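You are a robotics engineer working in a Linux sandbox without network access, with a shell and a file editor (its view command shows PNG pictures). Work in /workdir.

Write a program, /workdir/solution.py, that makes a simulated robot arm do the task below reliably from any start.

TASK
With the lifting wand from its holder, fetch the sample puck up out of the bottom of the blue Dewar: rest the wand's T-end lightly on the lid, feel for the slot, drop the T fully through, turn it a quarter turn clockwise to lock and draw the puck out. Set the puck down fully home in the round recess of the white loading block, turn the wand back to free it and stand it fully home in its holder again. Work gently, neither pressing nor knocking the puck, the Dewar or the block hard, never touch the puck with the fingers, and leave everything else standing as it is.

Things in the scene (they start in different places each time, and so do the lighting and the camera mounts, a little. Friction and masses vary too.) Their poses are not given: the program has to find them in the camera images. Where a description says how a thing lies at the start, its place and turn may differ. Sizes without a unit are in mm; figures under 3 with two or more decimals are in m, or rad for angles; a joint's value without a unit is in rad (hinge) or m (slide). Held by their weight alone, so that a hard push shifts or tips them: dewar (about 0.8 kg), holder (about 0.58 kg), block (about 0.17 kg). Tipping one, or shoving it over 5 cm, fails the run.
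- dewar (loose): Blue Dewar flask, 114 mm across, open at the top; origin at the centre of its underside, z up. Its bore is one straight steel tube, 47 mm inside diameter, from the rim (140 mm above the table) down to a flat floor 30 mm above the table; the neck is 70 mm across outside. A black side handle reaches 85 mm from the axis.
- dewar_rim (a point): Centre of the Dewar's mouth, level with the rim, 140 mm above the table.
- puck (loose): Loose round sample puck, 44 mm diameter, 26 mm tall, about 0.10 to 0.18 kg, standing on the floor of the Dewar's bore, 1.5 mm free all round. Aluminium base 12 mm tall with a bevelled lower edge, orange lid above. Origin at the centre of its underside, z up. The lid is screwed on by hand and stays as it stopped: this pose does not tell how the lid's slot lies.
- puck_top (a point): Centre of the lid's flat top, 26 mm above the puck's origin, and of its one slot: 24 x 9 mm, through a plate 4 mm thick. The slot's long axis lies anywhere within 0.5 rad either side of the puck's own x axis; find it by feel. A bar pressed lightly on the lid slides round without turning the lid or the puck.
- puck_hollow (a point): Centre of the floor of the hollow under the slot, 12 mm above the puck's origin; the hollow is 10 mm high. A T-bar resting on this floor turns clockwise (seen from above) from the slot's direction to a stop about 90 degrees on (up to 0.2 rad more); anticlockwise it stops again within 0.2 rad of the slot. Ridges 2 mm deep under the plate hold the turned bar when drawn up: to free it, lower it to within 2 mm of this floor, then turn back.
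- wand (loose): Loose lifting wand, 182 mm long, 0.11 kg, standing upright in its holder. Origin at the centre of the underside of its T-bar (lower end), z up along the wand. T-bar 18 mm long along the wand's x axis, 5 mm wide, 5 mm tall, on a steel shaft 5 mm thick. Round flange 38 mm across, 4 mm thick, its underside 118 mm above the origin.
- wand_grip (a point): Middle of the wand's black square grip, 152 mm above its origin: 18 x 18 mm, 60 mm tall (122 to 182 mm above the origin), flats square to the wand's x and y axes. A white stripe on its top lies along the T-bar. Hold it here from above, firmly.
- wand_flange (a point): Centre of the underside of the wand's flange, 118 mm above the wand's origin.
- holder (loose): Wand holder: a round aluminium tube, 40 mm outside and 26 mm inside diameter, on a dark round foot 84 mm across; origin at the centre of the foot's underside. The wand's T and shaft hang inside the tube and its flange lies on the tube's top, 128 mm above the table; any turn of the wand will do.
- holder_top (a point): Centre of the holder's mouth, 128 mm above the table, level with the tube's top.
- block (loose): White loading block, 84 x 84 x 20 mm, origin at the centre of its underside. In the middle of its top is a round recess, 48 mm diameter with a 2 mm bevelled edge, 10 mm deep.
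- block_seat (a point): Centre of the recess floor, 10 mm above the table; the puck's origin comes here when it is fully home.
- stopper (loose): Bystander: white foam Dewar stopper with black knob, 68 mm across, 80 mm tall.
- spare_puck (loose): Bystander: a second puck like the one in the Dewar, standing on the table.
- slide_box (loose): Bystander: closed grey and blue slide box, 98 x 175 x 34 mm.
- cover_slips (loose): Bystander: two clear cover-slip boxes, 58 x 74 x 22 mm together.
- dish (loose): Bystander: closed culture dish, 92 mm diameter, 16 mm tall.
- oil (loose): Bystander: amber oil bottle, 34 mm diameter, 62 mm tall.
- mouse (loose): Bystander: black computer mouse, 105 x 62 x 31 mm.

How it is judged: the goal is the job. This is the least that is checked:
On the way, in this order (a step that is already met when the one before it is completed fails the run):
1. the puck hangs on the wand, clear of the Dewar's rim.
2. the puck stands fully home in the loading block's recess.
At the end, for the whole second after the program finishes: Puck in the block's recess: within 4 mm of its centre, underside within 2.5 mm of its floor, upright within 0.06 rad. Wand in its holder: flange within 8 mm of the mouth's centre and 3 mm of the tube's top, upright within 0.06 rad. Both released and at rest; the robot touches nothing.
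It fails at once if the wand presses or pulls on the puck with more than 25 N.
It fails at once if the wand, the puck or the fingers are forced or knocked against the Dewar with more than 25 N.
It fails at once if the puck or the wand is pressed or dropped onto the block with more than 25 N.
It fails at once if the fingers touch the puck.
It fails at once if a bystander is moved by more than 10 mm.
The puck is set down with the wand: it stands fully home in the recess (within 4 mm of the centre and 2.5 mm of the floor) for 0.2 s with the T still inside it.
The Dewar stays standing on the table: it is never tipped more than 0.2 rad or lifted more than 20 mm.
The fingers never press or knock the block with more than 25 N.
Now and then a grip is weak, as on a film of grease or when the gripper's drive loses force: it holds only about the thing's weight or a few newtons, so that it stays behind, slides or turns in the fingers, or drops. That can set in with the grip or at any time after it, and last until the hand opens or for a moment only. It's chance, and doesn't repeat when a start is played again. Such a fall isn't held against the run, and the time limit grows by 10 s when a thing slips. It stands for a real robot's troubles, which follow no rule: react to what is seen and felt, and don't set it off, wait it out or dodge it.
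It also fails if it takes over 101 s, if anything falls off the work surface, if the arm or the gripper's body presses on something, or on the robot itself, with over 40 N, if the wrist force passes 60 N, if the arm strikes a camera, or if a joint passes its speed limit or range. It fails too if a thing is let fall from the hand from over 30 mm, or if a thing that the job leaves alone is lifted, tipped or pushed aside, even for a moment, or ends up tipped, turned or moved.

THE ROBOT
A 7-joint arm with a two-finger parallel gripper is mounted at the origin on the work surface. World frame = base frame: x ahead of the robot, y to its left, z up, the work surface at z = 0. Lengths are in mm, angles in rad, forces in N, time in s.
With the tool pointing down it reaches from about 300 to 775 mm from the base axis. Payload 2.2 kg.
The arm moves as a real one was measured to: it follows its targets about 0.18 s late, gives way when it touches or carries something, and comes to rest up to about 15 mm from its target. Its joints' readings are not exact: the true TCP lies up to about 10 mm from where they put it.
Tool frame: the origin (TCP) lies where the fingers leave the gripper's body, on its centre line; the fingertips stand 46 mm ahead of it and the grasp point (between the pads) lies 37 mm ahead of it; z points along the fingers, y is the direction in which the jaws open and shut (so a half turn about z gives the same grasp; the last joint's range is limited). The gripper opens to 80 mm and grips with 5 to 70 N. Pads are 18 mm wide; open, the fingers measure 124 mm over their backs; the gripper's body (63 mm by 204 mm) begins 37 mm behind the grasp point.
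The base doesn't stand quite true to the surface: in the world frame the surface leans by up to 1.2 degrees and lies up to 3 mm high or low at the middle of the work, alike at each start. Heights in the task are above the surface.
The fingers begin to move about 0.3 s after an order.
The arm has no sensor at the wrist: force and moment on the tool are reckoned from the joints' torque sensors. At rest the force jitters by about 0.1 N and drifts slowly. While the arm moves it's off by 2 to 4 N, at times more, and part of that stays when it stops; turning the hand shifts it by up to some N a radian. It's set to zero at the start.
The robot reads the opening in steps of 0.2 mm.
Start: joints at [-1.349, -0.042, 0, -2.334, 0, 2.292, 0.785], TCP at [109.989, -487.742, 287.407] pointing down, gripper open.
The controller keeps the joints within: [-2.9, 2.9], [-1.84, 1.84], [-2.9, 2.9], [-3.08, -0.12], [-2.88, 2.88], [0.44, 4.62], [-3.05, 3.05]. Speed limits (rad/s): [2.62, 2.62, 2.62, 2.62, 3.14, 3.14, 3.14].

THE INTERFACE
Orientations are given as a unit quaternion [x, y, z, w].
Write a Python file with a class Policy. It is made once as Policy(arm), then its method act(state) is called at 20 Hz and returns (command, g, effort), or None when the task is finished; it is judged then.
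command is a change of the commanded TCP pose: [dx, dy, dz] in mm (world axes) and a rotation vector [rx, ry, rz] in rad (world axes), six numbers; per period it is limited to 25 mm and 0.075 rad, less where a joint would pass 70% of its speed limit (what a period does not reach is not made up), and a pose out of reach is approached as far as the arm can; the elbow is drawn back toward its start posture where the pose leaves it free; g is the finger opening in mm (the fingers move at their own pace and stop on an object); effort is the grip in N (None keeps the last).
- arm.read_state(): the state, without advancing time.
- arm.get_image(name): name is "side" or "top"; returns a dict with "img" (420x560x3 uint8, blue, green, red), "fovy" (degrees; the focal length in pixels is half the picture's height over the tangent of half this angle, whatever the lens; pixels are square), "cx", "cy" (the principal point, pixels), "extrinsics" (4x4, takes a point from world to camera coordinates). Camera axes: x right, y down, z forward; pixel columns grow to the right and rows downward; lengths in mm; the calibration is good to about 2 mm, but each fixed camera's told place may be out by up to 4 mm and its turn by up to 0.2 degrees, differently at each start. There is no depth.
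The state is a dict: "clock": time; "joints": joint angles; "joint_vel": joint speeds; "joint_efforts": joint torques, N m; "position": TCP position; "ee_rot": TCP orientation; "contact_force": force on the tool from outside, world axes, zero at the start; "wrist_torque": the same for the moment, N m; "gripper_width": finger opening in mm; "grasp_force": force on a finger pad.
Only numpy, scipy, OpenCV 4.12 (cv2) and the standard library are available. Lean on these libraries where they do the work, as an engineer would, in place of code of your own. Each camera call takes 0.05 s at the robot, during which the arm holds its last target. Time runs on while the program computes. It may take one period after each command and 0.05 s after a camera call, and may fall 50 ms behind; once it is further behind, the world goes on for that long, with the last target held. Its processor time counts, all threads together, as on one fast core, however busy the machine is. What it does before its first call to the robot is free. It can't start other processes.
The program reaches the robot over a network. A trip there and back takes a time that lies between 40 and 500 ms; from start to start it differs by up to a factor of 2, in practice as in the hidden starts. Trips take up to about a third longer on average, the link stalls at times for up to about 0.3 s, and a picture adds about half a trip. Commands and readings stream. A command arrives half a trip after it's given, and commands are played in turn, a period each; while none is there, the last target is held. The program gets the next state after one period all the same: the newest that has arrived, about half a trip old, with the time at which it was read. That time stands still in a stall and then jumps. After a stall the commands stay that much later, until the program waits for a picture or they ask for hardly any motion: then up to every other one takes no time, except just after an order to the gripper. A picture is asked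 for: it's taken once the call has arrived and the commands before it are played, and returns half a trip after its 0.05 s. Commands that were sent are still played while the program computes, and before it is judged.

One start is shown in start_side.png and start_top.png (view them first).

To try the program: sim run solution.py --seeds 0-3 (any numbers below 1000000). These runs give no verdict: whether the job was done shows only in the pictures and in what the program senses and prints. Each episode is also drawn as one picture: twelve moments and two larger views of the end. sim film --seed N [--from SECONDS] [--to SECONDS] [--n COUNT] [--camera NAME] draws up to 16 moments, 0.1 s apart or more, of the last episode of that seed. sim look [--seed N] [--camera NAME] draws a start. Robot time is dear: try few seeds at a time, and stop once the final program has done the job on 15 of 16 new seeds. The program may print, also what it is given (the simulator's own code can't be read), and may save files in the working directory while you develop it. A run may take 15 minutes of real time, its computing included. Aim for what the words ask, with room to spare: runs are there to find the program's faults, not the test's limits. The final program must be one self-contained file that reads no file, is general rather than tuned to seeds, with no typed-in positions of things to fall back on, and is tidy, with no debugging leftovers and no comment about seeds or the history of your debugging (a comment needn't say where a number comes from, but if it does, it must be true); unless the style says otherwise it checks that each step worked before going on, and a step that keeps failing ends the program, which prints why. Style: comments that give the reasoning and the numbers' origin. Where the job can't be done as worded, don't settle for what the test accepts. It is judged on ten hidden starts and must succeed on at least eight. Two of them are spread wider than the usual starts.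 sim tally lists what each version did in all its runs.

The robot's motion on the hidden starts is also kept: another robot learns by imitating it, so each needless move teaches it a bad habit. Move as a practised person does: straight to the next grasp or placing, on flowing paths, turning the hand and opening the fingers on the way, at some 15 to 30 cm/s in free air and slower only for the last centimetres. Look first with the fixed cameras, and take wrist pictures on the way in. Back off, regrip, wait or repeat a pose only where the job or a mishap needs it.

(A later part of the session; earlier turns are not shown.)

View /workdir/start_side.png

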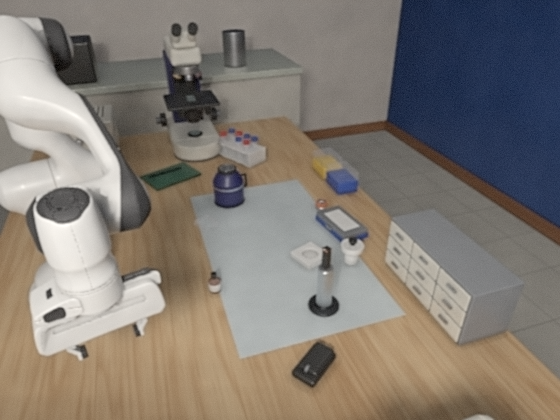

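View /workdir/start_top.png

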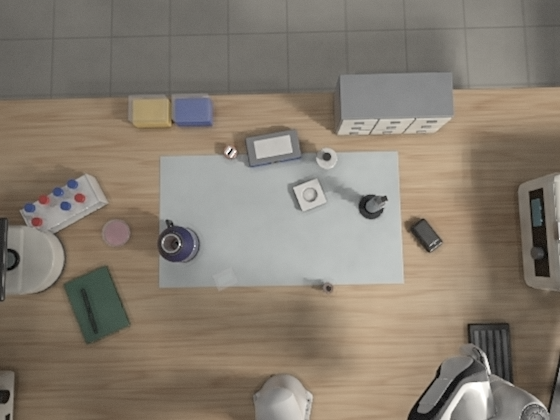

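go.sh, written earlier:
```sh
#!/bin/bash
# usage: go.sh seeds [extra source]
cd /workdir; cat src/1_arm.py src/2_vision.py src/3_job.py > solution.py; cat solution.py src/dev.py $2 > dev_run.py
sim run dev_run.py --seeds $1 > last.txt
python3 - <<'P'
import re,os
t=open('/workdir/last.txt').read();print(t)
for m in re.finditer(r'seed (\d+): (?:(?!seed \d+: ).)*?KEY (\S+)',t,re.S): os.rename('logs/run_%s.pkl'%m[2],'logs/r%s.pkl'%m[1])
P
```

```bash
cd /workdir; cat src/3_job.py
```

```bash
cd /workdir; cat src/1_arm.py; cat go.sh inj.sh src/inj.py src/dev.py
```

```bash
cd /workdir; cat src/2_vision.py
```

```text
# ------------------------------------------------------------------------------------ the job

CRUISE = 280.0    # mm/s in free air
GUARDED = 70.0    # mm/s where a wand that has slid in the fingers could touch early
TOUCH = 22.0      # mm/s into a contact
TURN_RATE = 1.35  # rad/s, of the 1.5 that commands allow
PRESS = 5.0       # mm aimed below a contact, which makes 3 to 4 N
GRIP, FULL_GRIP = 50.0, 70.0  # N: firm, and with something in reserve against a weak grip
WEAK_GRIP = 0.9 * GRIP  # a sound grip reads the ordered force to within a few percent
WAND_WEIGHT, PUCK_WEIGHT = 1.1, 1.4  # N
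# From the TCP to the T: 37 mm to the grasp point and 152 mm of wand, plus 1 mm more room under
# the palm.
WAND_REACH = 190.0
SQUARE_WIDTH = 17.6   # the opening that is read with the pads flat on the grip
EMPTY_WIDTH = 12      # less than this and the grip is not between them
PUCK_HANG = 17        # the puck's underside below the T's: 22 mm to the plate, less the T's 5
# The stop was measured 0.1 rad past the quarter turn. Locking adds the T's play in the slot;
# what is too much only turns the puck along, and leaves the T surely at the stop.
UNLOCK_TURN = QUARTER + 0.1
LOCK_TURN = UNLOCK_TURN + 0.27
WRIST_RANGE = 2.85    # joint 7 stops at 3.05; the elbow's swing takes some of the rest
LANDING = 0.7         # the T lands this far across the slot, so that it does rest on the lid


def ease(seconds, ramp=0.45):
    """Progress per period from 0 to 1: a steady speed for seconds, with smooth ends."""
    n = round(ramp / DT)
    speed = np.convolve(np.ones(max(round(seconds / DT), n // 2)), np.hanning(n + 2)[1:-1])
    return np.cumsum(speed) / speed.sum()


def descent(start, stages):
    """Heights per period through stages of (down to this height, at this speed).

    It brakes ahead of each slower stage. A last stage at speed 0 brings it to rest there.
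    """
    accel, z, speed, heights = 600.0, start, 0.0, []
    while z > stages[-1][0]:
        limit, above = speed + accel * DT, start
        for low, allowed in stages:
            if z > low or not allowed:
                braking = max(z - speed * DT - above, 0)
                limit = min(limit, np.sqrt(allowed ** 2 + 2 * accel * braking))
            above = low
        speed = max(limit, TOUCH / 2)
        z = max(z - speed * DT, stages[-1][0])
        heights.append(z)
    return np.array(heights or [z])


def delayed(values, start, length, before):
    return np.interp(np.arange(length) - start, np.arange(len(values)), values, left=before)


class Policy:
    """The job is one generator, resumed each period; its steps move self.aim.

    self.aim and self.tip are the wanted and the measured (x, y, z, hand's yaw) of the T's
    underside, or of where it would be while the hand is empty.
    """

    def __init__(self, arm):
        self.arm, self.servo = arm, Servo()
        self.point = np.array([0, 0, WAND_REACH])  # the T in the tool frame
        hand = true_chain(START_JOINTS)[7]
        self.aim = np.r_[hand[:3, 3] + hand[:3, :3] @ self.point,
                         np.arctan2(hand[1, 0], hand[0, 0])]
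        self.opening, self.effort, self.load = 80.0, GRIP, 0.0
        self.holding = self.weak = self.leaning = self.yielding = False
        self.history = deque(maxlen=20)  # (time, height, upward force) over the last second
        self.free_force = 0.0  # the force reading when last in free air
        self.steps = self.job()

    def act(self, state):
        self.sense(state)
        try:
            if self.holding and state["gripper_width"] < EMPTY_WIDTH:
                self.holding = False
                self.steps.throw(WandLost)
            else:
                next(self.steps)
        except StopIteration:
            return None
        except Failure as why:
            print(f"Stopped at {state['clock']:.1f} s: {why}.")
            return None
        move = self.servo.step(self.state["joints"], self.aim, self.point, self.load,
                               self.leaning, self.yielding)
        return move, self.opening, self.effort

    # -------- sensing

    def sense(self, state):
        self.state, self.hand = state, true_chain(state["joints"])[7]
        yaw = self.aim[3] + wrap(np.arctan2(self.hand[1, 0], self.hand[0, 0]) - self.aim[3])
        self.tip = np.r_[self.hand[:3, 3] + self.hand[:3, :3] @ self.point, yaw]
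        if not self.history or state["clock"] > self.history[-1][0]:  # it repeats in a stall
            self.history.append((state["clock"], self.hand[2, 3], state["contact_force"][2]))
        if self.holding and state["grasp_force"] < WEAK_GRIP:
            self.weak, self.effort = True, FULL_GRIP

    def sinking(self, seconds):
        """The mean downward speed over the last seconds."""
        t, z, _ = np.array(self.history).T
        return (np.interp(t[-1] - seconds, t, z) - z[-1]) / seconds

    def force_level(self):
        """The recent upward force. Its zero wanders, so only changes against this count."""
        return np.median(np.array(self.history)[:, 2])

    def force_above(self, level):
        return self.state["contact_force"][2] - level

    def picture(self, name):
        view = View(self.arm.get_image(name))
        self.sense(self.arm.read_state())
        return view

    def tie_camera(self):
        top = self.picture("top")
        self.scene.tie(top, self.state["joints"])

    def look_at_puck(self, xy):
        return puck_height(self.picture("side"), self.scene.side, xy)

    def rebase(self, shift):
        """Note that the T is this much further on than was thought, without moving the hand."""
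        self.point = self.point + hand_down(self.aim[3]).T @ shift
        self.aim = self.aim + [*shift, 0]
        self.sense(self.state)

    def near(self, xy):
        """Is the T within a tube's width of xy?"""
        return np.linalg.norm(self.tip[:2] - xy) < 15

    def along_pads(self):
        """The level direction in which the wand can lie off-centre or swing in the fingers."""
        return hand_down(self.aim[3])[:2, 0]

    # -------- moving

    def wait(self, seconds, until=lambda: False):
        for _ in range(round(seconds / DT)):
            if until():
                return True
            if self.leaning:
                self.lean()
            yield
        return False

    def glide(self, goal, speed=CRUISE, ramp=0.45):
        self.leaning = False
        start, span = self.aim, goal - self.aim
        for u in ease(max(np.linalg.norm(span[:3]) / speed, abs(span[3]) / TURN_RATE), ramp):
            self.aim = start + u * span
            yield

    def plan_arc(self, xy, yaw, clear, stages, rise):
        """A path up, across and down through stages in one flow, sideways only above clear.

        Also gives the periods at which it leaves its column and arrives in the new one.
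        """
        start, span = self.aim, [*xy, self.aim[2], yaw] - self.aim
        peak = max(clear + 20, start[2])
        up = start[2] + ease((peak - start[2]) / rise) * (peak - start[2])
        down = descent(peak, stages)
        seconds = max(np.linalg.norm(span[:2]) / CRUISE, abs(span[3]) / TURN_RATE)
        across = ease(seconds, 1.3 if self.weak else 0.6)  # a weak grip lets the wand swing
        leave = np.sum(up < clear)
        arrive = leave + len(across)
        turn_down = max(arrive - np.sum(down > clear), len(up))
        length = max(turn_down + len(down), arrive)
        u = delayed(across, leave, length, 0)
        path = start + np.outer(u, span)
        path[:, 2] = delayed(up, 0, length, 0) + delayed(down, turn_down, length, peak) - peak
        radius = np.linalg.norm(path[:, :2], axis=1)  # bow round the base, 50 mm inside reach
        bow = max(min(350, radius[0], radius[-1]) - radius.min(), 0)
        path[:, :2] *= (1 + bow * np.sin(np.pi * u) / radius)[:, None]
        return path, leave, arrive

    def descend(self, path):
        """Follow a path down, ending early at a contact. Braking alone shows as up to 4 N."""
        for self.aim in path:
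            yield
            if self.force_above(self.force_level()) > 5.5:
                self.aim[2] = self.tip[2]
                return

    def arc(self, xy, yaw, clear, stages, rise=CRUISE, floor=None):
        """Travel along such a path.

        floor is what the wand stands on at the start. If the grip weakens or the load snags
        while the wand is still in its tube, it is set down there again before it can be lost.
        """
        for _ in range(4):
            self.leaning = False
            path, leave, arrive = self.plan_arc(xy, yaw, clear, stages, rise)
            for k, self.aim in enumerate(path[:arrive]):
                yield
                if floor is not None and k < leave and self.aim[2] < clear - 30:
                    # The puck and speeding up make up to 5 N; the Dewar lifts at 8 N more.
                    snag = self.load > WAND_WEIGHT and self.force_above(self.free_force) < -7
                    if self.weak or snag:
                        break
            else:
                self.free_force = self.force_level()
                yield from self.descend(path[arrive:])
                return
            yield from self.glide(np.r_[self.aim[:2], floor + 12, self.aim[3]], GUARDED)
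            yield from self.lower(floor)
            yield from self.stand_on(floor)
            rise = GUARDED if snag else rise
        raise Failure("the wand keeps slipping or snagging on its way up")

    def lean(self, depth=PRESS):
        """One period of sinking slowly, never pressing harder than the depth makes."""
        self.leaning = True
        by_now = self.tip[2] - 0.3 * np.clip(self.sinking(0.1), 0, 150)  # readings are 0.3 s late
        self.aim = self.aim.copy()
        self.aim[2] = np.clip(by_now - depth, self.aim[2] - TOUCH * DT, self.aim[2] + 1.5)

    def lower(self, expected):
        """Sink until the wand stands. Above the expected height, make sure by pressing on."""
        still = 0
        for _ in range(round(8 / DT)):
            there = self.tip[2] < expected + 1.5
            self.lean(PRESS + 3 * (still > 2 and not there))
            yield
            stands = self.sinking(0.15) < 2.5 and self.tip[2] - self.aim[2] > PRESS - 1
            still = still + 1 if stands else 0
            if still > (0 if there else 12):
                return
        raise Failure("the wand meets nothing on its way down")

    def twist(self, angle):
        """Turn the T on the hollow's floor, where it passes under the ridges."""
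        start = self.aim[3]
        for u in ease(abs(angle) / TURN_RATE, 0.3):
            self.lean(PRESS - 1)
            self.aim[3] = start + u * angle
            yield
        if not (yield from self.wait(1.5, lambda: abs(self.tip[3] - self.aim[3]) < 0.08)):
            raise Failure("the wand does not turn in the puck")

    def feel_in(self, xy, seat, lift):
        """Lower the load into an opening at xy; if it stands high, lift it and try round about.

        Ends at the lowest place found. If that is still high, yet lower than others, it is the
        opening all the same and the wand has slid out of the fingers by the difference.
        """
        yield from self.lower(seat)
        pads = self.along_pads()
        jaws = np.array([-pads[1], pads[0]])
        tried = [(self.tip[2], np.zeros(2))]

        def retry(offset):
            yield from self.glide(np.r_[self.aim[:2], self.tip[2] + lift, self.aim[3]], GUARDED, 0.3)
            yield from self.glide(np.r_[xy + offset, self.aim[2:]], GUARDED, 0.3)
            yield from self.lower(seat)
            tried.append((self.tip[2], offset))

        for offset in (4 * pads, -4 * pads, 4 * jaws, -4 * jaws, 9 * pads, -9 * pads):
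            heights = [z for z, _ in tried]
            if heights[-1] < seat + 2.5 or np.ptp(heights) > 5:
                break
            yield from retry(offset)
        lowest, offset = min(tried, key=lambda t: t[0])
        if self.tip[2] > lowest + 2:
            yield from retry(offset)
        if self.tip[2] > seat + 2.5 and np.ptp([z for z, _ in tried]) < 5:
            return False
        self.rebase(np.r_[-(tried[-1][1] @ pads) * pads, 0])
        return True

    # -------- gripping

    def close(self):
        """Close the fingers; true if there is something between them."""
        self.opening, self.effort, self.yielding = 0.0, GRIP, True
        yield from self.wait(2, lambda: self.state["grasp_force"] > 1
                             or self.state["gripper_width"] < EMPTY_WIDTH)
        yield from self.wait(0.1)  # for the force to build up
        self.holding = self.state["gripper_width"] > EMPTY_WIDTH
        self.yielding, self.weak = False, self.state["grasp_force"] < WEAK_GRIP
        return self.holding

    def open(self, width):
        """Open the fingers, going on as soon as they are wider than the grip."""
        free = min(max(self.state["gripper_width"], SQUARE_WIDTH) + 4, width - 1)
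        self.holding, self.opening = False, width
        if not (yield from self.wait(2, lambda: self.state["gripper_width"] > free)):
            raise Failure("the fingers do not open")

    def stand_on(self, floor):
        """The T stands at this known height: see whether the wand has slid, and mend the grip.

        A weak grip may last until the hand opens. So the hand opens a little, sinks until the
        palm steadies the wand from above, and closes anew.
        """
        if self.weak or abs(self.tip[2] - floor) > 4:
            for _ in range(3):
                yield from self.open(SQUARE_WIDTH + 5)
                yield from self.lower(floor - 8)
                if not (yield from self.close()):
                    raise WandLost
                if not self.weak:
                    break
            else:
                raise Failure("the grip stays weak")
        self.rebase(np.array([0, 0, floor - self.tip[2]]))

    # -------- the steps

    def plan_turns(self):
        """Choose the hand's yaw on the square grip, and its yaw with the T along the slot.

        Least turning wins, among the choices that leave the wrist room to search and to lock.
        """
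        scene, options = self.scene, []
        for quarters, halves in np.ndindex(9, 7):
            grasp = scene.wand_yaw + (quarters - 4) * QUARTER
            slot = scene.slot_yaw + (quarters - 4) * QUARTER + (halves - 3) * np.pi
            at_holder = last_joint(scene.place("holder"), grasp)
            at_dewar = last_joint(scene.place("dewar"), slot)
            if (abs(at_holder) < WRIST_RANGE
                    and LANDING - WRIST_RANGE < at_dewar < WRIST_RANGE - LOCK_TURN - 0.6):
                cost = abs(at_holder - START_JOINTS[6]) + abs(slot + LANDING - grasp)
                options.append((cost, grasp, slot))
        _, self.grasp_yaw, self.slot_yaw = min(options)

    def take_wand(self):
        # Fingers 50 mm apart clear the grip whatever the camera's error, so the hand goes right
        # down before it pauses for the picture that centres it.
        scene, self.opening, self.load = self.scene, 50.0, 0.0
        yield from self.arc(scene.place("holder") + scene.wand_offset, self.grasp_yaw,
                            IN_HOLDER + 50, [(IN_HOLDER, 200), (IN_HOLDER, 0)])
        yield from self.wait(0.15)
        self.tie_camera()
        self.home = scene.place("holder")
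        wand, self.opening, turned = self.home + scene.wand_offset, 32.0, []
        for _ in range(5):
            yield from self.glide(np.r_[wand, IN_HOLDER, self.grasp_yaw], ramp=0.3)
            if not (yield from self.close()):
                raise Failure("the wand is not in its holder")
            # The pads grip too well to turn a wand that they catch by its corners. The opening
            # tells how far it is askew but not which way: try one way, then the other.
            askew = np.arcsin(min(self.state["gripper_width"] / SQUARE_WIDTH / 2 ** 0.5, 1))
            askew -= np.pi / 4
            if askew < 0.12 and not self.weak:
                break
            if askew >= 0.12:
                turned.append(-np.sign(turned[-1]) * askew if turned else askew)
                self.grasp_yaw += turned[-1]
            yield from self.open(32.0)
        else:
            raise Failure("the wand cannot be gripped firmly")
        # The jaws centre the wand one way; along the pads it stays where it stood.
        pads = self.along_pads()
        self.aim = self.tip.copy()
        self.rebase(np.r_[(wand - self.tip[:2]) @ pads * pads, IN_HOLDER - self.tip[2]])
        self.load = WAND_WEIGHT

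    def feel_for_slot(self, centre):
        """Turn the T on the lid until it drops through, shifting it after each vain sweep.

        The sweeps are slow where the slot is expected: as the camera saw it, or a quarter turn
        from there should the wand's stripe have been misread.
        """
        lowest, highest = last_joint(centre, np.array([WRIST_RANGE - LOCK_TURN, -WRIST_RANGE]))
        clockwise = self.slot_yaw - QUARTER - 0.3 > lowest
        likely = self.slot_yaw + np.array([-QUARTER, 0] if clockwise else [0, QUARTER])
        along = np.array([np.cos(self.scene.slot_yaw), np.sin(self.scene.slot_yaw)])
        across = np.array([-along[1], along[0]])
        # The T has 2 mm of play across the slot and 3 mm along it.
        offsets = [0 * along] * (1 if clockwise else 2) + [
            2 * across, -2 * across, 3.5 * along, -3.5 * along, 4.5 * across, -4.5 * across,
            *(2.5 * a * across + 4 * b * along for a in (1, -1) for b in (1, -1))]
        lid = level = self.tip[2]
        for sweep, offset in enumerate(offsets):
            margin = 0.45 if sweep < 4 else 0.85  # later sweeps span a full half turn
            end = np.clip(likely[sweep % 2] + (margin if sweep % 2 else -margin), lowest, highest)
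            rate = 0.0
            while abs(end - self.aim[3]) > 1e-6:
                near = np.abs(self.aim[3] - likely).min() < 0.45
                rate = min(rate + 0.25, 0.65 if near else 1.2)
                self.lean()
                self.aim[3] += np.clip(end - self.aim[3], -rate * DT, rate * DT)
                self.aim[:2] += np.clip(centre + offset - self.aim[:2], -0.4, 0.4)
                yield
                if self.tip[2] > level - 1.2:
                    continue
                yield from self.lower(lid - (ON_LID - IN_DEWAR))
                level, rate = self.tip[2], 0.0
                # The way through is 14 mm. Anything else is a catch on the slot's edge, or the
                # wand sliding back in a weak grip.
                if level < IN_DEWAR + 3 or abs(lid - level - (ON_LID - IN_DEWAR)) < 2.5:
                    if np.linalg.norm(offset) > 3:  # too much for the camera: it is the grasp
                        pads = self.along_pads()
                        self.rebase(np.r_[-(offset @ pads) * pads, 0])
                    return
                if lid - level > 6:
                    lid = level
        raise Failure("the T does not find the slot")

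    def hook_puck(self):
        stages = [(ON_LID + 40, 200), (ON_LID + 5, GUARDED), (ON_LID + 3, TOUCH)]
        yield from self.arc(self.scene.place("dewar"), self.slot_yaw + LANDING, RIM + 12, stages,
                            floor=IN_HOLDER if self.near(self.home) else None)
        yield from self.lower(ON_LID)
        if self.tip[2] > ON_LID + 45:  # higher than the wand can slide and still be held
            raise Failure("the wand does not enter the Dewar")
        self.tie_camera()
        if self.tip[2] > IN_DEWAR + 3:
            yield from self.feel_for_slot(self.scene.place("dewar"))
        yield from self.twist(-LOCK_TURN)
        yield from self.stand_on(IN_DEWAR)

    def seat_puck(self):
        """Carry the puck to the block and lower it home; false if it was not on the wand."""
        block, self.load = self.scene.place("block"), WAND_WEIGHT + PUCK_WEIGHT
        yaw = np.clip(self.aim[3], *last_joint(block, np.array(
            [WRIST_RANGE, UNLOCK_TURN + 0.5 - WRIST_RANGE])))
        mouth = BLOCK_TOP + PUCK_HANG
        stages = [(mouth + 30, 220), (mouth + 3, GUARDED), (IN_BLOCK + 6, 35), (IN_BLOCK + 4, TOUCH)]
        # Slowly up the bore, where the puck has only 1.5 mm all round.
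        yield from self.arc(block, yaw, RIM + PUCK_HANG + 12, stages, rise=140, floor=IN_DEWAR)
        if not (yield from self.feel_in(block, IN_BLOCK, lift=18)):
            raise Failure("the puck does not go into the recess")
        self.load = WAND_WEIGHT
        # A bare T goes 12 mm further, to the recess's floor; a wand slid up to the palm only 8.
        if self.tip[2] < IN_BLOCK - 10:
            return False
        yield from self.stand_on(IN_BLOCK)
        return True

    def free_wand(self):
        """Turn back and draw the T out, watching that the puck stays down."""
        xy, yaw = self.aim[:2].copy(), self.aim[3] + UNLOCK_TURN
        seated = self.look_at_puck(xy)
        for nudge in (0, 0.15, -0.15, 0.3):
            yield from self.twist(yaw + nudge - self.aim[3])
            # With the T just above the lid, a caught puck is not yet out of the recess's mouth.
            yield from self.glide(np.r_[xy, IN_BLOCK + 17, self.aim[3]], 45, 0.3)
            now = None if seated is None else self.look_at_puck(xy)
            if now is None or now < seated + 4:
                return
            yield from self.lower(IN_BLOCK)
        raise Failure("the puck does not come off the wand")

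    def return_wand(self):
        if not self.near(self.home):
            # At the yaw it was taken with, any error in its place in the fingers cancels.
            stages = [(HOLDER_TOP + 18, 150), (HOLDER_TOP - 5, 45), (IN_HOLDER + 30, 170),
                      (IN_HOLDER + 5, GUARDED), (IN_HOLDER + 3, TOUCH)]
            yield from self.arc(self.home, self.grasp_yaw, RIM + 12, stages)
            if self.tip[2] > HOLDER_TOP - 5:  # on the tube's top, not in it
                if not (yield from self.feel_in(self.home, IN_HOLDER, lift=6)):
                    raise Failure("the wand does not go into its holder")
        yield from self.lower(IN_HOLDER)
        self.aim[2], self.leaning = self.tip[2] - 1.5, False  # resting, but no longer sinking
        yield from self.open(50.0)
        self.load = 0.0
        yield from self.glide(self.aim + [0, 0, 75, 0])  # the fingertips clear the grip by 25 mm
        yield from self.wait(0.2)

    def retake_in_dewar(self):
        """Grip the wand that stayed behind in the puck. It may lean, so the jaws open wide."""
        xy, self.load = self.scene.place("dewar"), 0.0
        for yaw in (self.aim[3], self.aim[3] + QUARTER):  # they right it only if it leans their way
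            yield from self.open(80.0)
            yield from self.arc(xy, yaw, IN_DEWAR + 55, [(IN_DEWAR, GUARDED), (IN_DEWAR, 0)])
            yield from self.wait(0.3)
            if self.tip[2] < IN_DEWAR + 5 and (yield from self.close()):
                self.load = WAND_WEIGHT
                yield from self.lower(IN_DEWAR)
                yield from self.stand_on(IN_DEWAR)
                return
        raise Failure("the wand stayed behind in the Dewar and cannot be gripped there")

    def recover(self, locked):
        """Get the wand back if it slid out of the fingers where a tube keeps it upright."""
        self.aim, self.leaning, self.weak = self.tip.copy(), False, False
        self.rebase(hand_down(self.aim[3]) @ ([0, 0, WAND_REACH] - self.point))
        if self.near(self.home):
            yield from self.open(50.0)
            yield from self.take_wand()
        elif locked and self.near(self.scene.place("dewar")):
            yield from self.retake_in_dewar()
        else:
            raise Failure("the wand has fallen out of the fingers and cannot be picked up")

    def job(self):
        self.scene = Scene(self.picture("top"), self.picture("side"))
        self.plan_turns()
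        yield from self.take_wand()
        todo, mishaps, lost = [self.hook_puck, self.seat_puck, self.free_wand, self.return_wand], 0, False
        while todo:
            try:
                if lost:
                    yield from self.recover(locked=todo[0] == self.seat_puck)
                    lost = False
                if (yield from todo[0]()) is not False:
                    todo.pop(0)
                    continue
                todo.insert(0, self.hook_puck)  # the puck stayed in the Dewar
            except WandLost:
                lost = True
            mishaps += 1
            if mishaps > 3:
                raise Failure("the wand or the puck keeps getting lost")
```

```text
"""Fetch the sample puck from the Dewar with the lifting wand and seat it in the block.

The T has only 2 mm to spare across the slot, while the arm and the cameras are each several
times less exact than that. Three things close the gap:
  * a servo that cancels the joints' friction, so the arm stops within about 1 mm of its aim;
  * sightings of the arm's own wrist in the top camera, which take out that camera's error;
  * touch, which finds the slot and confirms each step by the height at which the wand stops.

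Lengths are in mm and angles in rad. Poses are in the table's frame (z = 0 on the work surface,
z along its normal) unless said otherwise. Sizes of things are those of the task description.
"""
from collections import deque

import cv2
import numpy as np
from scipy.ndimage import gaussian_filter1d, map_coordinates, spline_filter
from scipy.optimize import least_squares
from scipy.spatial.transform import Rotation
from scipy.special import ndtr

DT = 0.05
QUARTER = np.pi / 2


class Failure(Exception):
    """A step keeps failing, so the program ends."""


class WandLost(Exception):
    """The fingers have shut where they should be holding the wand."""


# ------------------------------------------------------------------------------------ the arm

# Calibration of this robot, from one least-squares fit to pictures of the wrist and the held
# wand and to touches of the Dewar's bore and the puck.
TABLE_SLOPE = (0.0069, 0.0041)  # rise of the surface per mm of world x and y
TABLE_HEIGHT = -6.8             # of the surface's plane at the base axis
JOINT_ZERO = np.array([-0.0009, 0.0045, 0.0094, -0.006, 0.0122, -0.0034, 0])  # true - read
CAP_HEIGHT = 73.2               # of the dark cap on the wrist, above the wrist's centre
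CAP_RADIUS, CAP_SLANT = 34.3, 7.8  # its outline, fitted to top-camera pictures

TABLE = np.eye(4)  # table frame to world frame
TABLE[:3, :3] = Rotation.from_rotvec([TABLE_SLOPE[1], -TABLE_SLOPE[0], 0]).as_matrix()
TABLE[2, 3] = TABLE_HEIGHT
TO_TABLE = np.linalg.inv(TABLE)

# Franka's modified DH table (a, d, twist in quarter turns). With HAND it reproduces the TCP
# pose that the robot reports for its joint readings.
LINKS = [(0, 333, 0), (0, 0, -1), (0, 316, 1), (82.5, 0, 1), (-82.5, 384, -1), (0, 0, 1),
         (88, 0, 1)]
HAND = np.eye(4)
HAND[:3, :3] = Rotation.from_euler("z", -np.pi / 4).as_matrix()
HAND[2, 3] = 173
START_JOINTS = np.array([-1.349, -0.042, 0, -2.334, 0, 2.292, 0.785])
START_TCP = np.array([109.989, -487.742, 287.407])

# The controller acts like springs and dampers on the joints (KQ, DQ) and on the flange (KX, DX).
# These are the stock gains of Polymetis' Franka controller (SI units); they match the joint
# efforts recorded in slow moves, from which the friction and the sag were read as well.
KQ, KX = np.diag([40.0, 30, 50, 25, 35, 25, 10]), np.diag([400.0, 400, 400, 15, 15, 15])
DQ, DX = np.diag([4.0, 6, 5, 5, 3, 2, 1]), np.diag([37.0, 37, 37, 2, 2, 2])
FRICTION = np.array([0.75, 1.15, 0.8, 0.95, 0.82, 0.56, 0.44])  # N m
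BASE_DRAG = np.array([-0.25, 0, -0.1, 0, 0, 0, 0])              # N m, steady torque needed
SAG = 2.9                                                       # N of uncarried weight
ELBOW_PULL = 0.036 * np.array([0, 0, 1, 0, 1, 0, 0])            # share drawn to 0 per period
# Joint errors at which friction is fully cancelled: each is worth about 0.4 mm at the T, except
# the last, which only turns the wand.
SLACK = np.array([0.6, 0.8, 0.6, 0.8, 1.2, 1.2, 3]) * 1e-3
PRESS_STIFFNESS = 750.0  # N/m, about the arm's own upright stiffness in the middle of the table


def chain(q):
    """The frames of the seven joints and of the TCP, by the nominal geometry."""
    t, frames = np.eye(4), []
    for (a, d, twist), c, s in zip(LINKS, np.cos(q), np.sin(q)):
        k = 1 - abs(twist)
        t = t @ [[c, -s, 0, a], [s * k, c * k, -twist, -twist * d],
                 [s * twist, c * twist, k, k * d], [0, 0, 0, 1]]
        frames.append(t)
    return np.array(frames + [t @ HAND])


def true_chain(q):
    """Where those frames really are, over the table, when the joints read q."""
    return TO_TABLE @ chain(q + JOINT_ZERO)


def jacobian(frames, point):
    """In SI units, for the given point of the hand."""
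    axes = frames[:7, :3, 2]
    return np.vstack([np.cross(axes, point - frames[:7, :3, 3]).T / 1000, axes.T])


def inertia(frames):
    """A rough mass matrix: estimated rotor inertias, and lumps at elbow, wrist and hand."""
    m = np.diag([0.45, 0.45, 0.45, 0.45, 0.15, 0.15, 0.15])
    hand = frames[7, :3, 3] - 70 * frames[7, :3, 2]
    for kg, joints, point in ((5.5, 3, frames[3, :3, 3]), (3, 5, frames[5, :3, 3]), (2, 7, hand)):
        j = jacobian(frames, point)[:3] * (np.arange(7) < joints)
        m = m + kg * j.T @ j
    return m


def rotation_between(goal, start):
    return Rotation.from_matrix(goal[:3, :3] @ start[:3, :3].T).as_rotvec()


def hand_down(yaw):
    c, s = np.cos(yaw), np.sin(yaw)
    return np.array([[c, s, 0], [s, -c, 0], [0, 0, -1]])


def wrap(angle, period=2 * np.pi):
    return (angle + period / 2) % period - period / 2


def last_joint(xy, yaw):
    """Joint 7 with the hand upright over xy. It is its own inverse: give joint 7, get the yaw."""
    return np.arctan2(xy[1], xy[0]) + np.pi / 4 - yaw


class Servo:
    """Turns an aim for a point of the hand into commands.

    Friction leaves the bare arm some 6 mm and 0.02 rad off its target. So the torque that the
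    joints need is worked out here, and the target is put as far beyond the aim as the
    controller's springs must be stretched to give that torque.
    """

    def __init__(self):
        self.q = START_JOINTS.copy()  # the joint readings that belong to the aim
        self.past = deque([self.q] * 10, 10)
        self.speed, self.push, self.trim = np.zeros(7), np.zeros(7), BASE_DRAG.copy()
        self.sent = chain(self.q)[7]  # the controller's target: the sum of all commands
        self.sent[:3, 3] = START_TCP

    def step(self, joints, aim, point, load, leaning, yielding):
        """aim is (x, y, z, yaw) for the tool-frame point; load is the carried weight in N.

        leaning: an aim below the contact is a wish to press there, not an error to remove.
        yielding: likewise sideways, while the fingers centre themselves on something.
        """
        before = self.q
        for pull in (ELBOW_PULL, 0):  # two Newton steps, the elbow moving as the controller's
            frames = true_chain(self.q)
            at = frames[7, :3, 3] + frames[7, :3, :3] @ point
            j = jacobian(frames, at)
            inv = np.linalg.pinv(j)
            to_go = np.r_[(aim[:3] - at) / 1000, rotation_between(hand_down(aim[3]), frames[7])]
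            self.q = self.q + inv @ to_go - (np.eye(7) - inv @ j) @ (pull * self.q)
        speed = (self.q - before) / DT
        accel, self.speed = np.clip((speed - self.speed) / DT, -4, 4), speed
        self.past.append(self.q)

        # A reading answers an aim 3 to 9 periods old, depending on the network. Only what no
        # aim of that stretch explains counts as an error.
        miss = (np.array(self.past)[:7] - joints) @ j.T
        miss = np.clip(0, miss.min(axis=0), miss.max(axis=0))
        depth = min(miss[2], 0) * leaning
        miss[:3] *= [not yielding, not yielding, not leaning]
        error = inv @ miss

        # Each joint is pushed the way it should go with 85% of its friction. That alone cannot
        # move it, so the late readings cannot make it hunt. An integrator adds the rest; it is
        # faded out in fast moves, whose errors say nothing about the place of rest.
        wanted = error + 0.25 * speed - leaning * 0.0005 * inv[:, 2]
        self.push += 0.6 * (np.clip(wanted / SLACK, -1, 1) - self.push)
        flange = jacobian(frames, frames[7, :3, 3] - 66 * frames[7, :3, 2])
        springs, dampers = KQ + flange.T @ KX @ flange, DQ + flange.T @ DX @ flange
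        travelled = np.linalg.norm(j[:3] @ (self.past[-1] - self.past[0]))
        gain = 1.2 / (1 + (travelled / 0.02) ** 2)
        more = gain * DT * np.clip(springs @ error, -FRICTION / 2, FRICTION / 2)
        more -= leaning * j[2] * (inv[:, 2] @ more)  # never let it alter the pressing force
        self.trim = np.clip(self.trim + more, -FRICTION, FRICTION)

        torque = 0.85 * FRICTION * self.push + self.trim + dampers @ speed + j[2] * (SAG + load)
        if leaning:
            # The springs press askew. Half of their force is swapped for an upright one: more
            # would swing the T aside when it drops, for the depth is known only late.
            torque += 0.5 * depth * (PRESS_STIFFNESS * j[2] - springs @ inv[:, 2])
        else:
            torque += inertia(frames) @ accel
        return self.command(chain(self.q + np.linalg.solve(springs, torque))[7], frames)

    def command(self, target, frames):
        """Step toward target, inside the controller's limits so that none of it is dropped."""
        move = np.r_[target[:3, 3] - self.sent[:3, 3], rotation_between(target, self.sent)]
        dq = np.linalg.pinv(jacobian(frames, frames[7, :3, 3])) @ np.r_[move[:3] / 1000, move[3:]]
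        move /= max(1, np.linalg.norm(move[:3]) / 24, np.linalg.norm(move[3:]) / 0.073,
                    np.abs(dq).max() / 0.08)
        self.sent[:3, 3] += move[:3]
        self.sent[:3, :3] = Rotation.from_rotvec(move[3:]).as_matrix() @ self.sent[:3, :3]
        return move


#!/bin/bash
# usage: go.sh seeds [extra source]
cd /workdir; cat src/1_arm.py src/2_vision.py src/3_job.py > solution.py; cat solution.py src/dev.py $2 > dev_run.py
sim run dev_run.py --seeds $1 > last.txt
python3 - <<'P'
import re,os
t=open('/workdir/last.txt').read();print(t)
for m in re.finditer(r'seed (\d+): (?:(?!seed \d+: ).)*?KEY (\S+)',t,re.S): os.rename('logs/run_%s.pkl'%m[2],'logs/r%s.pkl'%m[1])
P
inj () 
{ 
    ( echo "FAULTS='$2'.split()";
    cat src/inj.py ) > src/_i.py;
    ./go.sh $1 src/_i.py | grep -v -E "KEY|drawn|printed|1 run"
}
Dev = Policy
class Policy(Dev):
    fake = False; phase = ''; done = set()
    def once(self, k):
        if k in FAULTS and k not in self.done: self.done.add(k); print('   INJECT', k); return True
    def act(self, st):
        st = dict(st)
        if self.fake and st['grasp_force'] == 0: self.fake = False
        if self.fake: st['grasp_force'] *= .7
        if self.loose: st['grasp_force'] = 50.
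        return super().act(st)
    loose = 0
    def inject(self, r):
        z = self.aim[2]
        if self.phase == 'hook' and 12 < z and self.once('weak_holder'): self.fake = True
        if self.phase == 'hook' and z > 170 and self.once('weak_air'): self.fake = True
        if self.phase == 'seat' and z > 45 and self.once('weak_dewar'): self.fake = True
        if self.phase == 'seat' and z > 185 and self.once('weak_carry'): self.fake = True
        if self.phase == 'hook' and self.once('stay_holder'): self.loose = 60
        if self.phase == 'seat' and self.once('stay_dewar'): self.loose = 85
        if self.loose:
            if z < self.loose: return r[0], 18.6, r[2]
            if self.state['gripper_width'] < 12: self.loose = 0
        return r
    def plan_turns(self):
        if self.once('yaw'): self.scene.wand_yaw -= .4
        super().plan_turns()
    def bias(self, n, d):
        px, z = self.scene.marks[n]; self.scene.marks[n] = (px + d, z)
    def hook_puck(self):
        self.phase = 'hook'
        if self.once('off_dewar'): self.bias('dewar', np.array([1.1, .5]))
        if self.once('long_lid'): self.rebase(np.array([0, 0, 15.]))
        return (yield from super().hook_puck())
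    def twist(self, a):
        if a < 0 and self.once('no_lock'): a = -.05
        if a > 0 and self.once('snag'): a -= .4
        return (yield from super().twist(a))
    def seat_puck(self):
        self.phase = 'seat'
        if self.once('off_block'): self.bias('block', np.array([1.4, -1.4]))
        return (yield from super().seat_puck())
    def feel_in(self, xy, seat, lift):
        if seat == IN_BLOCK and self.once('long_block'): self.rebase(np.array([0, 0, 8.]))
        return (yield from super().feel_in(xy, seat, lift))
    def return_wand(self):
        self.phase = 'ret'
        if self.once('off_holder'): self.home = self.home + [5.5, 3]
        return (yield from super().return_wand())


import pickle, traceback
np.set_printoptions(suppress=True)
Base = Policy
def _wrap(name):
    f = getattr(Base, name)
    def g(self, *a, **k):
        self.note('>' + name, False)
        r = yield from f(self, *a, **k)
        self.note(name + ('' if r is None else ' %s' % r))
        return r
    return g
_ph = puck_height
def puck_height(side, b, xy):
    r = _ph(side, b, xy); print('      puck height', r); return r
class Policy(Base):
    def __init__(self, arm):
        self.log, self.shots, self.notes = [], [], []
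        outer = self
        class Arm:
            def read_state(s): return arm.read_state()
            def get_image(s, n):
                im = arm.get_image(n); outer.shots.append((n, im, arm.read_state(), outer.notes[-1][1] if outer.notes else '')); return im
        super().__init__(Arm()); self.was = False
    def note(self, what, show=True):
        self.notes.append((self.state['clock'], what))
        if show: print('%5.1f %-18s err %s z %.1f w %.1f gf %.0f q7 %.2f' % (self.state['clock'], what, np.round(self.tip - self.aim, 1)[:2], self.tip[2], self.state['gripper_width'], self.state['grasp_force'], self.state['joints'][6]))
    def inject(self, r): return r
    def act(self, st):
        try: r = super().act(st)
        except Exception: traceback.print_exc(); r = None
        if r is not None: r = self.inject(r)
        if self.weak and not self.was: self.note('WEAK')
        self.was = self.weak
        self.log.append(dict(st=st, aim=self.aim.copy(), tip=self.tip, trim=self.servo.trim.copy(), q=self.servo.q, sent=self.servo.sent.copy(), point=self.point.copy(), load=self.load, jolt=self.force_above(self.force_level())))
        if r is None:
            self.arm.get_image('top'); self.arm.get_image('side')
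            key = '%.3f' % self.shots[0][1]['extrinsics'][2, 3]
            s = getattr(self, 'scene', None)
            if s: print('scene', *[np.round(s.place(n)) for n in s.marks], '%.2f %.2f' % (s.wand_yaw, s.slot_yaw), s.wand_offset, np.round(s.error[:3], 1), np.round(self.point, 1), 'jolt %.1f %.1f' % (min(l['jolt'] for l in self.log), max(l['jolt'] for l in self.log)))
            print('KEY', key)
            pickle.dump((self.log, self.shots, self.notes), open('logs/run_%s.pkl' % key, 'wb'))
        return r
for _n in ('close', 'lower', 'twist', 'feel_for_slot', 'feel_in', 'free_wand', 'open', 'recover', 'retake_in_dewar'):
    if hasattr(Base, _n): setattr(Policy, _n, _wrap(_n))
```

```text
# -------------------------------------------------------------------------------- the cameras

RIM, HOLDER_TOP, BLOCK_TOP = 140, 128, 20
# Heights of the T's underside when it rests on the lid in the Dewar (30 + 26), on the hollow's
# floor there (30 + 12) and in the block (10 + 12), and when the wand is home (128 - 118).
ON_LID, IN_DEWAR, IN_BLOCK, IN_HOLDER = 56, 42, 22, 10
GRIP_TOP = IN_HOLDER + 182

# Things are sought on a plan of the table that covers all the arm can reach ahead of it.
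CELL = 2.5
PLAN_CORNER, PLAN_SIZE = np.array([200.0, -550.0]), (260, 440)


def ring(n):
    a = np.arange(n) * 2 * np.pi / n
    return np.c_[np.cos(a), np.sin(a)]


RADIAL = np.c_[ring(60), np.zeros(60)]


class View:
    """One picture and its pinhole camera (the lenses were found to distort next to nothing)."""

    def __init__(self, shot):
        self.bgr = shot["img"].astype(np.float32)
        grey = cv2.cvtColor(self.bgr, cv2.COLOR_BGR2GRAY)
        self.log = np.log(grey + 10)  # differences in this are alike in any lighting
        # Edges lie true only in linear light: in grey values dark things measure 1 mm small.
        self.spline = spline_filter((grey / 255) ** 2.2)
        self.f = grey.shape[0] / 2 / np.tan(np.radians(shot["fovy"]) / 2)
        self.c = np.array([shot["cx"], shot["cy"]])
        self.told = np.asarray(shot["extrinsics"]) @ TABLE
        self.correct(np.zeros(6))

    def correct(self, error):
        """Shift and turn the camera from its told pose."""
        r = Rotation.from_rotvec(error[3:]).as_matrix()
        self.r, self.t = r @ self.told[:3, :3], r @ (self.told[:3, 3] - error[:3])
        self.eye = -self.r.T @ self.t
        return self

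    def project(self, p):
        x = p @ self.r.T + self.t
        return x[..., :2] / x[..., 2:] * self.f + self.c

    def locate(self, px, z):
        """The (x, y) at height z that is seen at these pixels."""
        ray = np.insert((px - self.c) / self.f, 2, 1, axis=-1) @ self.r
        return (self.eye + ray * (z - self.eye[2]) / ray[..., 2:])[..., :2]

    def light(self, p):
        u = self.project(p)
        return map_coordinates(self.spline, [u[..., 1], u[..., 0]], prefilter=False, mode="mirror")

    def plan(self, img, z):
        """img as a plan of the level z: rows along x, columns along y."""
        k = np.array([[self.f, 0, self.c[0]], [0, self.f, self.c[1]], [0, 0, 1]])
        h = k @ np.c_[self.r[:, [1, 0]] * CELL, self.r @ [*PLAN_CORNER, z] + self.t]
        return cv2.warpPerspective(img, h, PLAN_SIZE[::-1], borderMode=cv2.BORDER_REPLICATE,
                                   flags=cv2.INTER_LINEAR | cv2.WARP_INVERSE_MAP)

    def patch(self, xy, z, radius):
        """The pixels on a level disc: their offsets from its centre, and their values."""
        n = int(radius * self.f / (self.eye[2] - z)) + 2
        px = np.mgrid[-n:n + 1, -n:n + 1].reshape(2, -1).T
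        px = px + np.rint(self.project(np.r_[xy, z])).astype(int)
        p = self.locate(px, z) - xy
        inside = np.linalg.norm(p, axis=1) < radius
        return p[inside], self.log[px[inside, 1], px[inside, 0]].astype(float)


def shifted(plan, d):
    """In each cell, what the plan has at the offset d from it."""
    m = np.array([[1, 0, d[1] / CELL], [0, 1, d[0] / CELL]])
    return cv2.warpAffine(plan, m, plan.shape[::-1], flags=cv2.INTER_LINEAR | cv2.WARP_INVERSE_MAP)


def ring_votes(plan, bright, dark, enough):
    """Is it brighter at one radius than at another all round? Votes saturate, so shape decides."""
    return np.mean([np.clip((shifted(plan, u * bright) - shifted(plan, u * dark)) / enough, -1, 1)
                    for u in ring(16)], axis=0)


def dewar_scores(top, side):
    """From above a bright steel rim in a dark round body; from the side, blue."""
    soft = cv2.GaussianBlur(side.bgr, (0, 0), 1.5) + 10
    blue = np.clip(np.log(soft[..., 0] / soft[..., 1]) / 0.3, 0, 1)
    rim = top.plan(top.log, RIM)
    return np.mean([ring_votes(rim, 26, 34, 0.2), ring_votes(rim, 26, 20, 0.15),
                    ring_votes(top.plan(top.log, 70), 63, 51, 0.2),
                    (side.plan(blue, 25) + side.plan(blue, 80)) / 2], axis=0)


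def holder_scores(top, side):
    """From above the dark round foot; from the side the wand's narrow black grip over it."""
    grip = 0
    for z in (150, 165, 180):
        level = side.plan(side.log, z)
        beside = np.minimum(shifted(level, (18, 0)), shifted(level, (-18, 0)))
        grip += np.clip((beside - level) / 0.3, 0, 1) / 3
    foot = ring_votes(top.plan(top.log, 5), 46, 38, 0.25)
    return (2 * foot + cv2.dilate(grip, np.ones((5, 5), np.uint8))) / 3  # cameras differ by 5 mm


def block_scores(top):
    """A square of edges round a circle of edges; also the square's best turn in each cell.

    The block is hardly brighter than the mat, so the edges' directions count, not their signs.
    """
    face = top.plan(top.log, BLOCK_TOP)
    gx, gy = (cv2.Sobel(face, cv2.CV_32F, *order) / (8 * CELL * 0.012)  # full vote at 1.2% per mm
              for order in ((0, 1), (1, 0)))

    def edge(normal):
        c, s = map(float, normal)
        return np.minimum(np.abs(gx * c + gy * s), 1) - np.minimum(np.abs(gx * s - gy * c), 1)

    recess = np.mean([shifted(cv2.blur(edge(u), (3, 3)), u * 25) for u in ring(16)], axis=0)
    pairs = []
    for u in ring(32)[:16]:
        votes, along = edge(u), np.array([-u[1], u[0]])
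        line = np.mean([shifted(votes, along * s) for s in (-32, -16, 0, 16, 32)], axis=0)
        pairs.append(shifted(line, u * 42) + shifted(line, -u * 42))
    square = (np.array(pairs[:8]) + pairs[8:]) / 4
    return (recess + square.max(axis=0)) / 2, square.argmax(axis=0) * np.pi / 16


def edge_offsets(view, pts, normals, reach, ridge=False):
    """Along each normal: the offset and strength of the steepest rise (or the brightest line)."""
    s = np.arange(-reach - 5, reach + 5.01, 0.25)  # 5 mm of run-in for the 1 mm filter
    profile = view.light(pts[:, None] + s[:, None] * normals[:, None])
    response = gaussian_filter1d(profile, 4, axis=1, order=1 + ridge)[:, 20:-20]
    response *= -1 if ridge else 1
    k = response.argmax(axis=1)
    return s[20:-20][k], np.maximum(response.max(axis=1), 0) * (k > 0) * (k < len(s) - 41)


def robust_fit(a, b, strength):
    """Solve a x = b despite glints and hidden parts; also give the share of rows that agree."""
    w = np.sqrt(np.minimum(strength / (np.percentile(strength, 60) + 1e-9), 1))
    x = np.linalg.lstsq(a * w[:, None], b * w, rcond=None)[0]
    x = least_squares(lambda x: w * (a @ x - b), x, lambda x: w[:, None] * a,
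                      loss="cauchy", f_scale=0.5).x
    return x, np.mean((np.abs(a @ x - b) < 1.2) & (w > 0.3))


def fit_outline(view, pts, normals, reach, ridge=False):
    """The level shift that lays a round outline on the picture. Blur may swell it a little."""
    x = np.zeros(3)
    for r in (reach, 3):
        found = edge_offsets(view, pts + [*x[:2], 0] + x[2] * normals, normals, r, ridge)
        step, share = robust_fit(np.c_[normals[:, :2], np.ones(len(pts))], *found)
        x += step
    return x[:2], share


def fit_rim(top, xy):
    # The steel rim shows as a bright line, measured at 25.6 mm from the axis.
    shift, share = fit_outline(top, [*xy, RIM] + 25.6 * RADIAL, RADIAL, 5, ridge=True)
    return xy + shift, share


def fit_foot(top, xy):
    # Toward the camera the outline is the foot's lower edge, elsewhere its upper, some 8 mm up.
    pts = [*xy, 0] + 42 * RADIAL
    pts[:, 2] = np.where(RADIAL[:, :2] @ (top.eye[:2] - xy) > 0, 0, 8)
    shift, share = fit_outline(top, pts, RADIAL, 5)
    return xy + shift, share


def fit_block(top, xy, yaw):
    # The outer edges give the centre; those of the recess are skewed by its shadow.
    along, half = np.tile(np.linspace(-34, 34, 15), 4), 42
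    for reach in (6, 3):
        a = yaw + np.repeat(np.arange(4), 15) * QUARTER
        out = np.c_[np.cos(a), np.sin(a), np.zeros(60)]
        pts = [*xy, BLOCK_TOP] + half * out + along[:, None] * np.cross([0, 0, 1], out)
        inward, strength = edge_offsets(top, pts, -out, reach)
        x, share = robust_fit(np.c_[out[:, :2], -along, np.ones(60)], -inward, strength)
        xy, yaw, half = xy + x[:2], yaw + x[2], half + x[3]
    return xy, share


def find(name, scores, fit, taken):
    """Of the three best places clear of those taken, the one whose outline fits best as well."""
    scores, found = scores.copy(), []

    def blank(xy, radius):
        i, j = np.rint((xy - PLAN_CORNER) / CELL).astype(int)
        cv2.circle(scores, (j, i), int(radius / CELL), -1, -1)

    for xy in taken:
        blank(xy, 75)  # the two smallest things' centres cannot be nearer than 84 mm
    for _ in range(3):
        cell = np.unravel_index(scores.argmax(), scores.shape)
        rough = PLAN_CORNER + np.array(cell) * CELL
        xy, share = fit(rough, cell)
        found.append((scores[cell] + share, xy))
        blank(rough, 30)
    merit, xy = max(found, key=lambda f: f[0])
    if merit < 1.1:  # of 2; the real things were seen to score 1.3 and more
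        raise Failure(f"the {name} is not to be found in the pictures")
    return xy


# The grip's top and the slot are only a few pixels across, too few for edges. Blurred models of
# them are tried in many poses instead, with the brightness of each part left free.
def pose_grid(shifts, turns):
    return np.array(np.meshgrid(shifts, shifts, turns)).reshape(3, -1).T


def band(x, half):
    """A strip as the top camera shows it, blurred by half a pixel."""
    return ndtr((half - x) / 1.6) - ndtr((-half - x) / 1.6)


def in_frames(p, poses):
    d, c, s = p - poses[:, None, :2], np.cos(poses[:, 2:]), np.sin(poses[:, 2:])
    return d[..., 0] * c + d[..., 1] * s, d[..., 1] * c - d[..., 0] * s


def regress(parts, values):
    """For each pose, the parts' best brightnesses and the misfit that remains."""
    values, pt = values - values.mean(), np.swapaxes(parts, 1, 2)
    k = np.linalg.solve(pt @ parts + 1e-3 * np.eye(parts.shape[2]), (pt @ values)[..., None])
    return k[..., 0], (((parts @ k)[..., 0] - values) ** 2).mean(axis=1)


def fit_grip(top, xy):
    """The wand's offset from the holder's axis at xy, and the T's direction.

    The stripe is faint, so the direction may be a quarter turn out.
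    """
    z = GRIP_TOP - 3  # the height at which the fitted offsets show no parallax
    p, values = top.patch(xy, z, 18)
    sector = np.arctan2(p[:, 1], p[:, 0])[:, None] / (2 * np.pi) * 7
    background = np.maximum(0, 1 - np.abs(wrap(sector - np.arange(7), 7)))

    def best(poses):
        a, b = in_frames(p, poses)
        face = body = band(a, 8.5) * band(b, 8.5)
        for depth in (20, 40, 58):  # the grip's sides, seen at a slant
            a2, b2 = in_frames(p - (top.eye[:2] - xy) * depth / (top.eye[2] - z), poses)
            body = np.maximum(body, band(a2, 8.5) * band(b2, 8.5))
        stripe = band(b, 1.5)  # it shows mostly as a bright notch at either end
        parts = np.stack([face, body - face, stripe * band(a, 8), stripe * band(a - 7.5, 2),
                          stripe * band(a + 7.5, 2)], -1)
        parts = np.concatenate([parts, (1 - body)[..., None] * background], -1)
        k, misfit = regress(parts, values)
        misfit *= 1 + 0.5 * (k[:, 3] + k[:, 4] < 0)  # dark notches are no stripe
        # Near ties go to how the wand mostly stands: centred, with its T more along x than y.
        misfit *= 1 + 0.02 * (poses[:, :2] ** 2).sum(axis=1) + 0.1 * np.sin(poses[:, 2]) ** 2
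        return poses[misfit.argmin()]

    pose = best(pose_grid(np.linspace(-4.5, 4.5, 9), np.arange(-12, 12) * np.pi / 24))
    pose = best(pose + pose_grid([-0.5, 0, 0.5], np.linspace(-0.09, 0.09, 7)))
    # An offset under half a pixel is likelier the fit's than the wand's.
    return pose[:2] * (np.linalg.norm(pose[:2]) > 1.5), pose[2]


def slot_yaw(top, xy):
    """Where to begin feeling for the slot, from as much of the lid as shows down the bore."""
    p, values = top.patch(xy, ON_LID, 17)
    at_rim = p + (top.eye[:2] - xy - p) * (RIM - ON_LID) / (top.eye[2] - ON_LID)
    seen = np.linalg.norm(at_rim, axis=1) < 21.5
    if seen.sum() < 10:
        return 0.0  # any start will do: the search goes through all directions
    poses = pose_grid([-1, 0, 1], np.arange(-30, 30) * np.pi / 60)
    a, b = in_frames(p[seen], poses)
    slot = band(a, 11.5) * band(b, 4)
    shade = np.broadcast_to((p[seen] ** 2).sum(axis=1) / 300, slot.shape)
    k, misfit = regress(np.stack([slot, np.ones_like(slot), shade], -1), values[seen])
    return poses[np.where(k[:, 0] < 0, misfit, np.inf).argmin(), 2]


def puck_height(side, before, xy):
    """How high the orange lid appears over xy (only changes mean anything); None if hidden."""
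    z = np.arange(-5.0, 75)
    pts = [*xy, 0] + np.arange(-24, 25)[:, None, None] * [1, 0, 0] + z[:, None] * [0, 0, 1]
    px = side.project(pts).astype(np.float32)
    now, empty = (cv2.remap(np.log((v.bgr[..., 2] + 10) / (v.bgr[..., 1] + 10)), px, None,
                            cv2.INTER_LINEAR) for v in (side, before))
    # Redder than it was at the start, and than the white block is in this light.
    orange = np.clip((now - np.maximum(empty, np.median(empty)) - 0.1) / 0.05, 0, 1)
    return np.average(z, weights=orange.sum(axis=0)) if orange.sum() > 150 else None


class Scene:
    """Where the Dewar, the holder and the block are, in the terms of the arm's own readings."""

    # Standard deviations of the top camera's told place and turn, as measured over many starts.
    SPREAD = np.array([1.6, 1.6, 1.6, 0.0015, 0.0015, 0.0018])

    def __init__(self, top, side):
        dewar = find("Dewar", dewar_scores(top, side), lambda xy, _: fit_rim(top, xy), [])
        holder = find("holder", holder_scores(top, side), lambda xy, _: fit_foot(top, xy), [dewar])
        scores, yaws = block_scores(top)
        block = find("block", scores, lambda xy, c: fit_block(top, xy, yaws[c]), [dewar, holder])
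        self.wand_offset, self.wand_yaw = fit_grip(top, holder)
        self.slot_yaw = slot_yaw(top, dewar)
        # Kept as pixels, so that the places follow each correction of the camera.
        self.marks = {name: (top.project(np.r_[xy, z]), z) for name, xy, z in
                      (("dewar", dewar, RIM), ("holder", holder, 4), ("block", block, BLOCK_TOP))}
        self.top, self.side, self.error, self.sightings = top, side, np.zeros(6), []

    def place(self, name):
        return self.top.locate(*self.marks[name])

    def tie(self, top, joints):
        """Refit the top camera's pose so that it sees the wrist's cap where the arm has it."""
        wrist = true_chain(np.r_[joints[:6], 0])[6]  # the cap does not turn with joint 7
        cap = CAP_RADIUS * RADIAL + np.outer(CAP_SLANT * RADIAL[:, 0] - CAP_HEIGHT, [0, 0, 1])
        cap = cap @ wrist[:3, :3].T + wrist[:3, 3]
        shift, share = fit_outline(top.correct(self.error), cap, RADIAL @ wrist[:3, :3].T, 10)
        if share < 0.5:
            return  # not seen well: touch has more to find, but the job can go on
        centre = cap.mean(axis=0)
        self.sightings.append((centre, top.project(centre + [*shift, 0])))
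        points, pixels = map(np.array, zip(*self.sightings))

        def residuals(x):  # a sighting is good to 0.2 pixels
            miss = self.top.correct(x * self.SPREAD).project(points) - pixels
            return np.r_[miss.ravel() / 0.2, x]

        self.error = least_squares(residuals, self.error / self.SPREAD).x * self.SPREAD
        self.top.correct(self.error)
```

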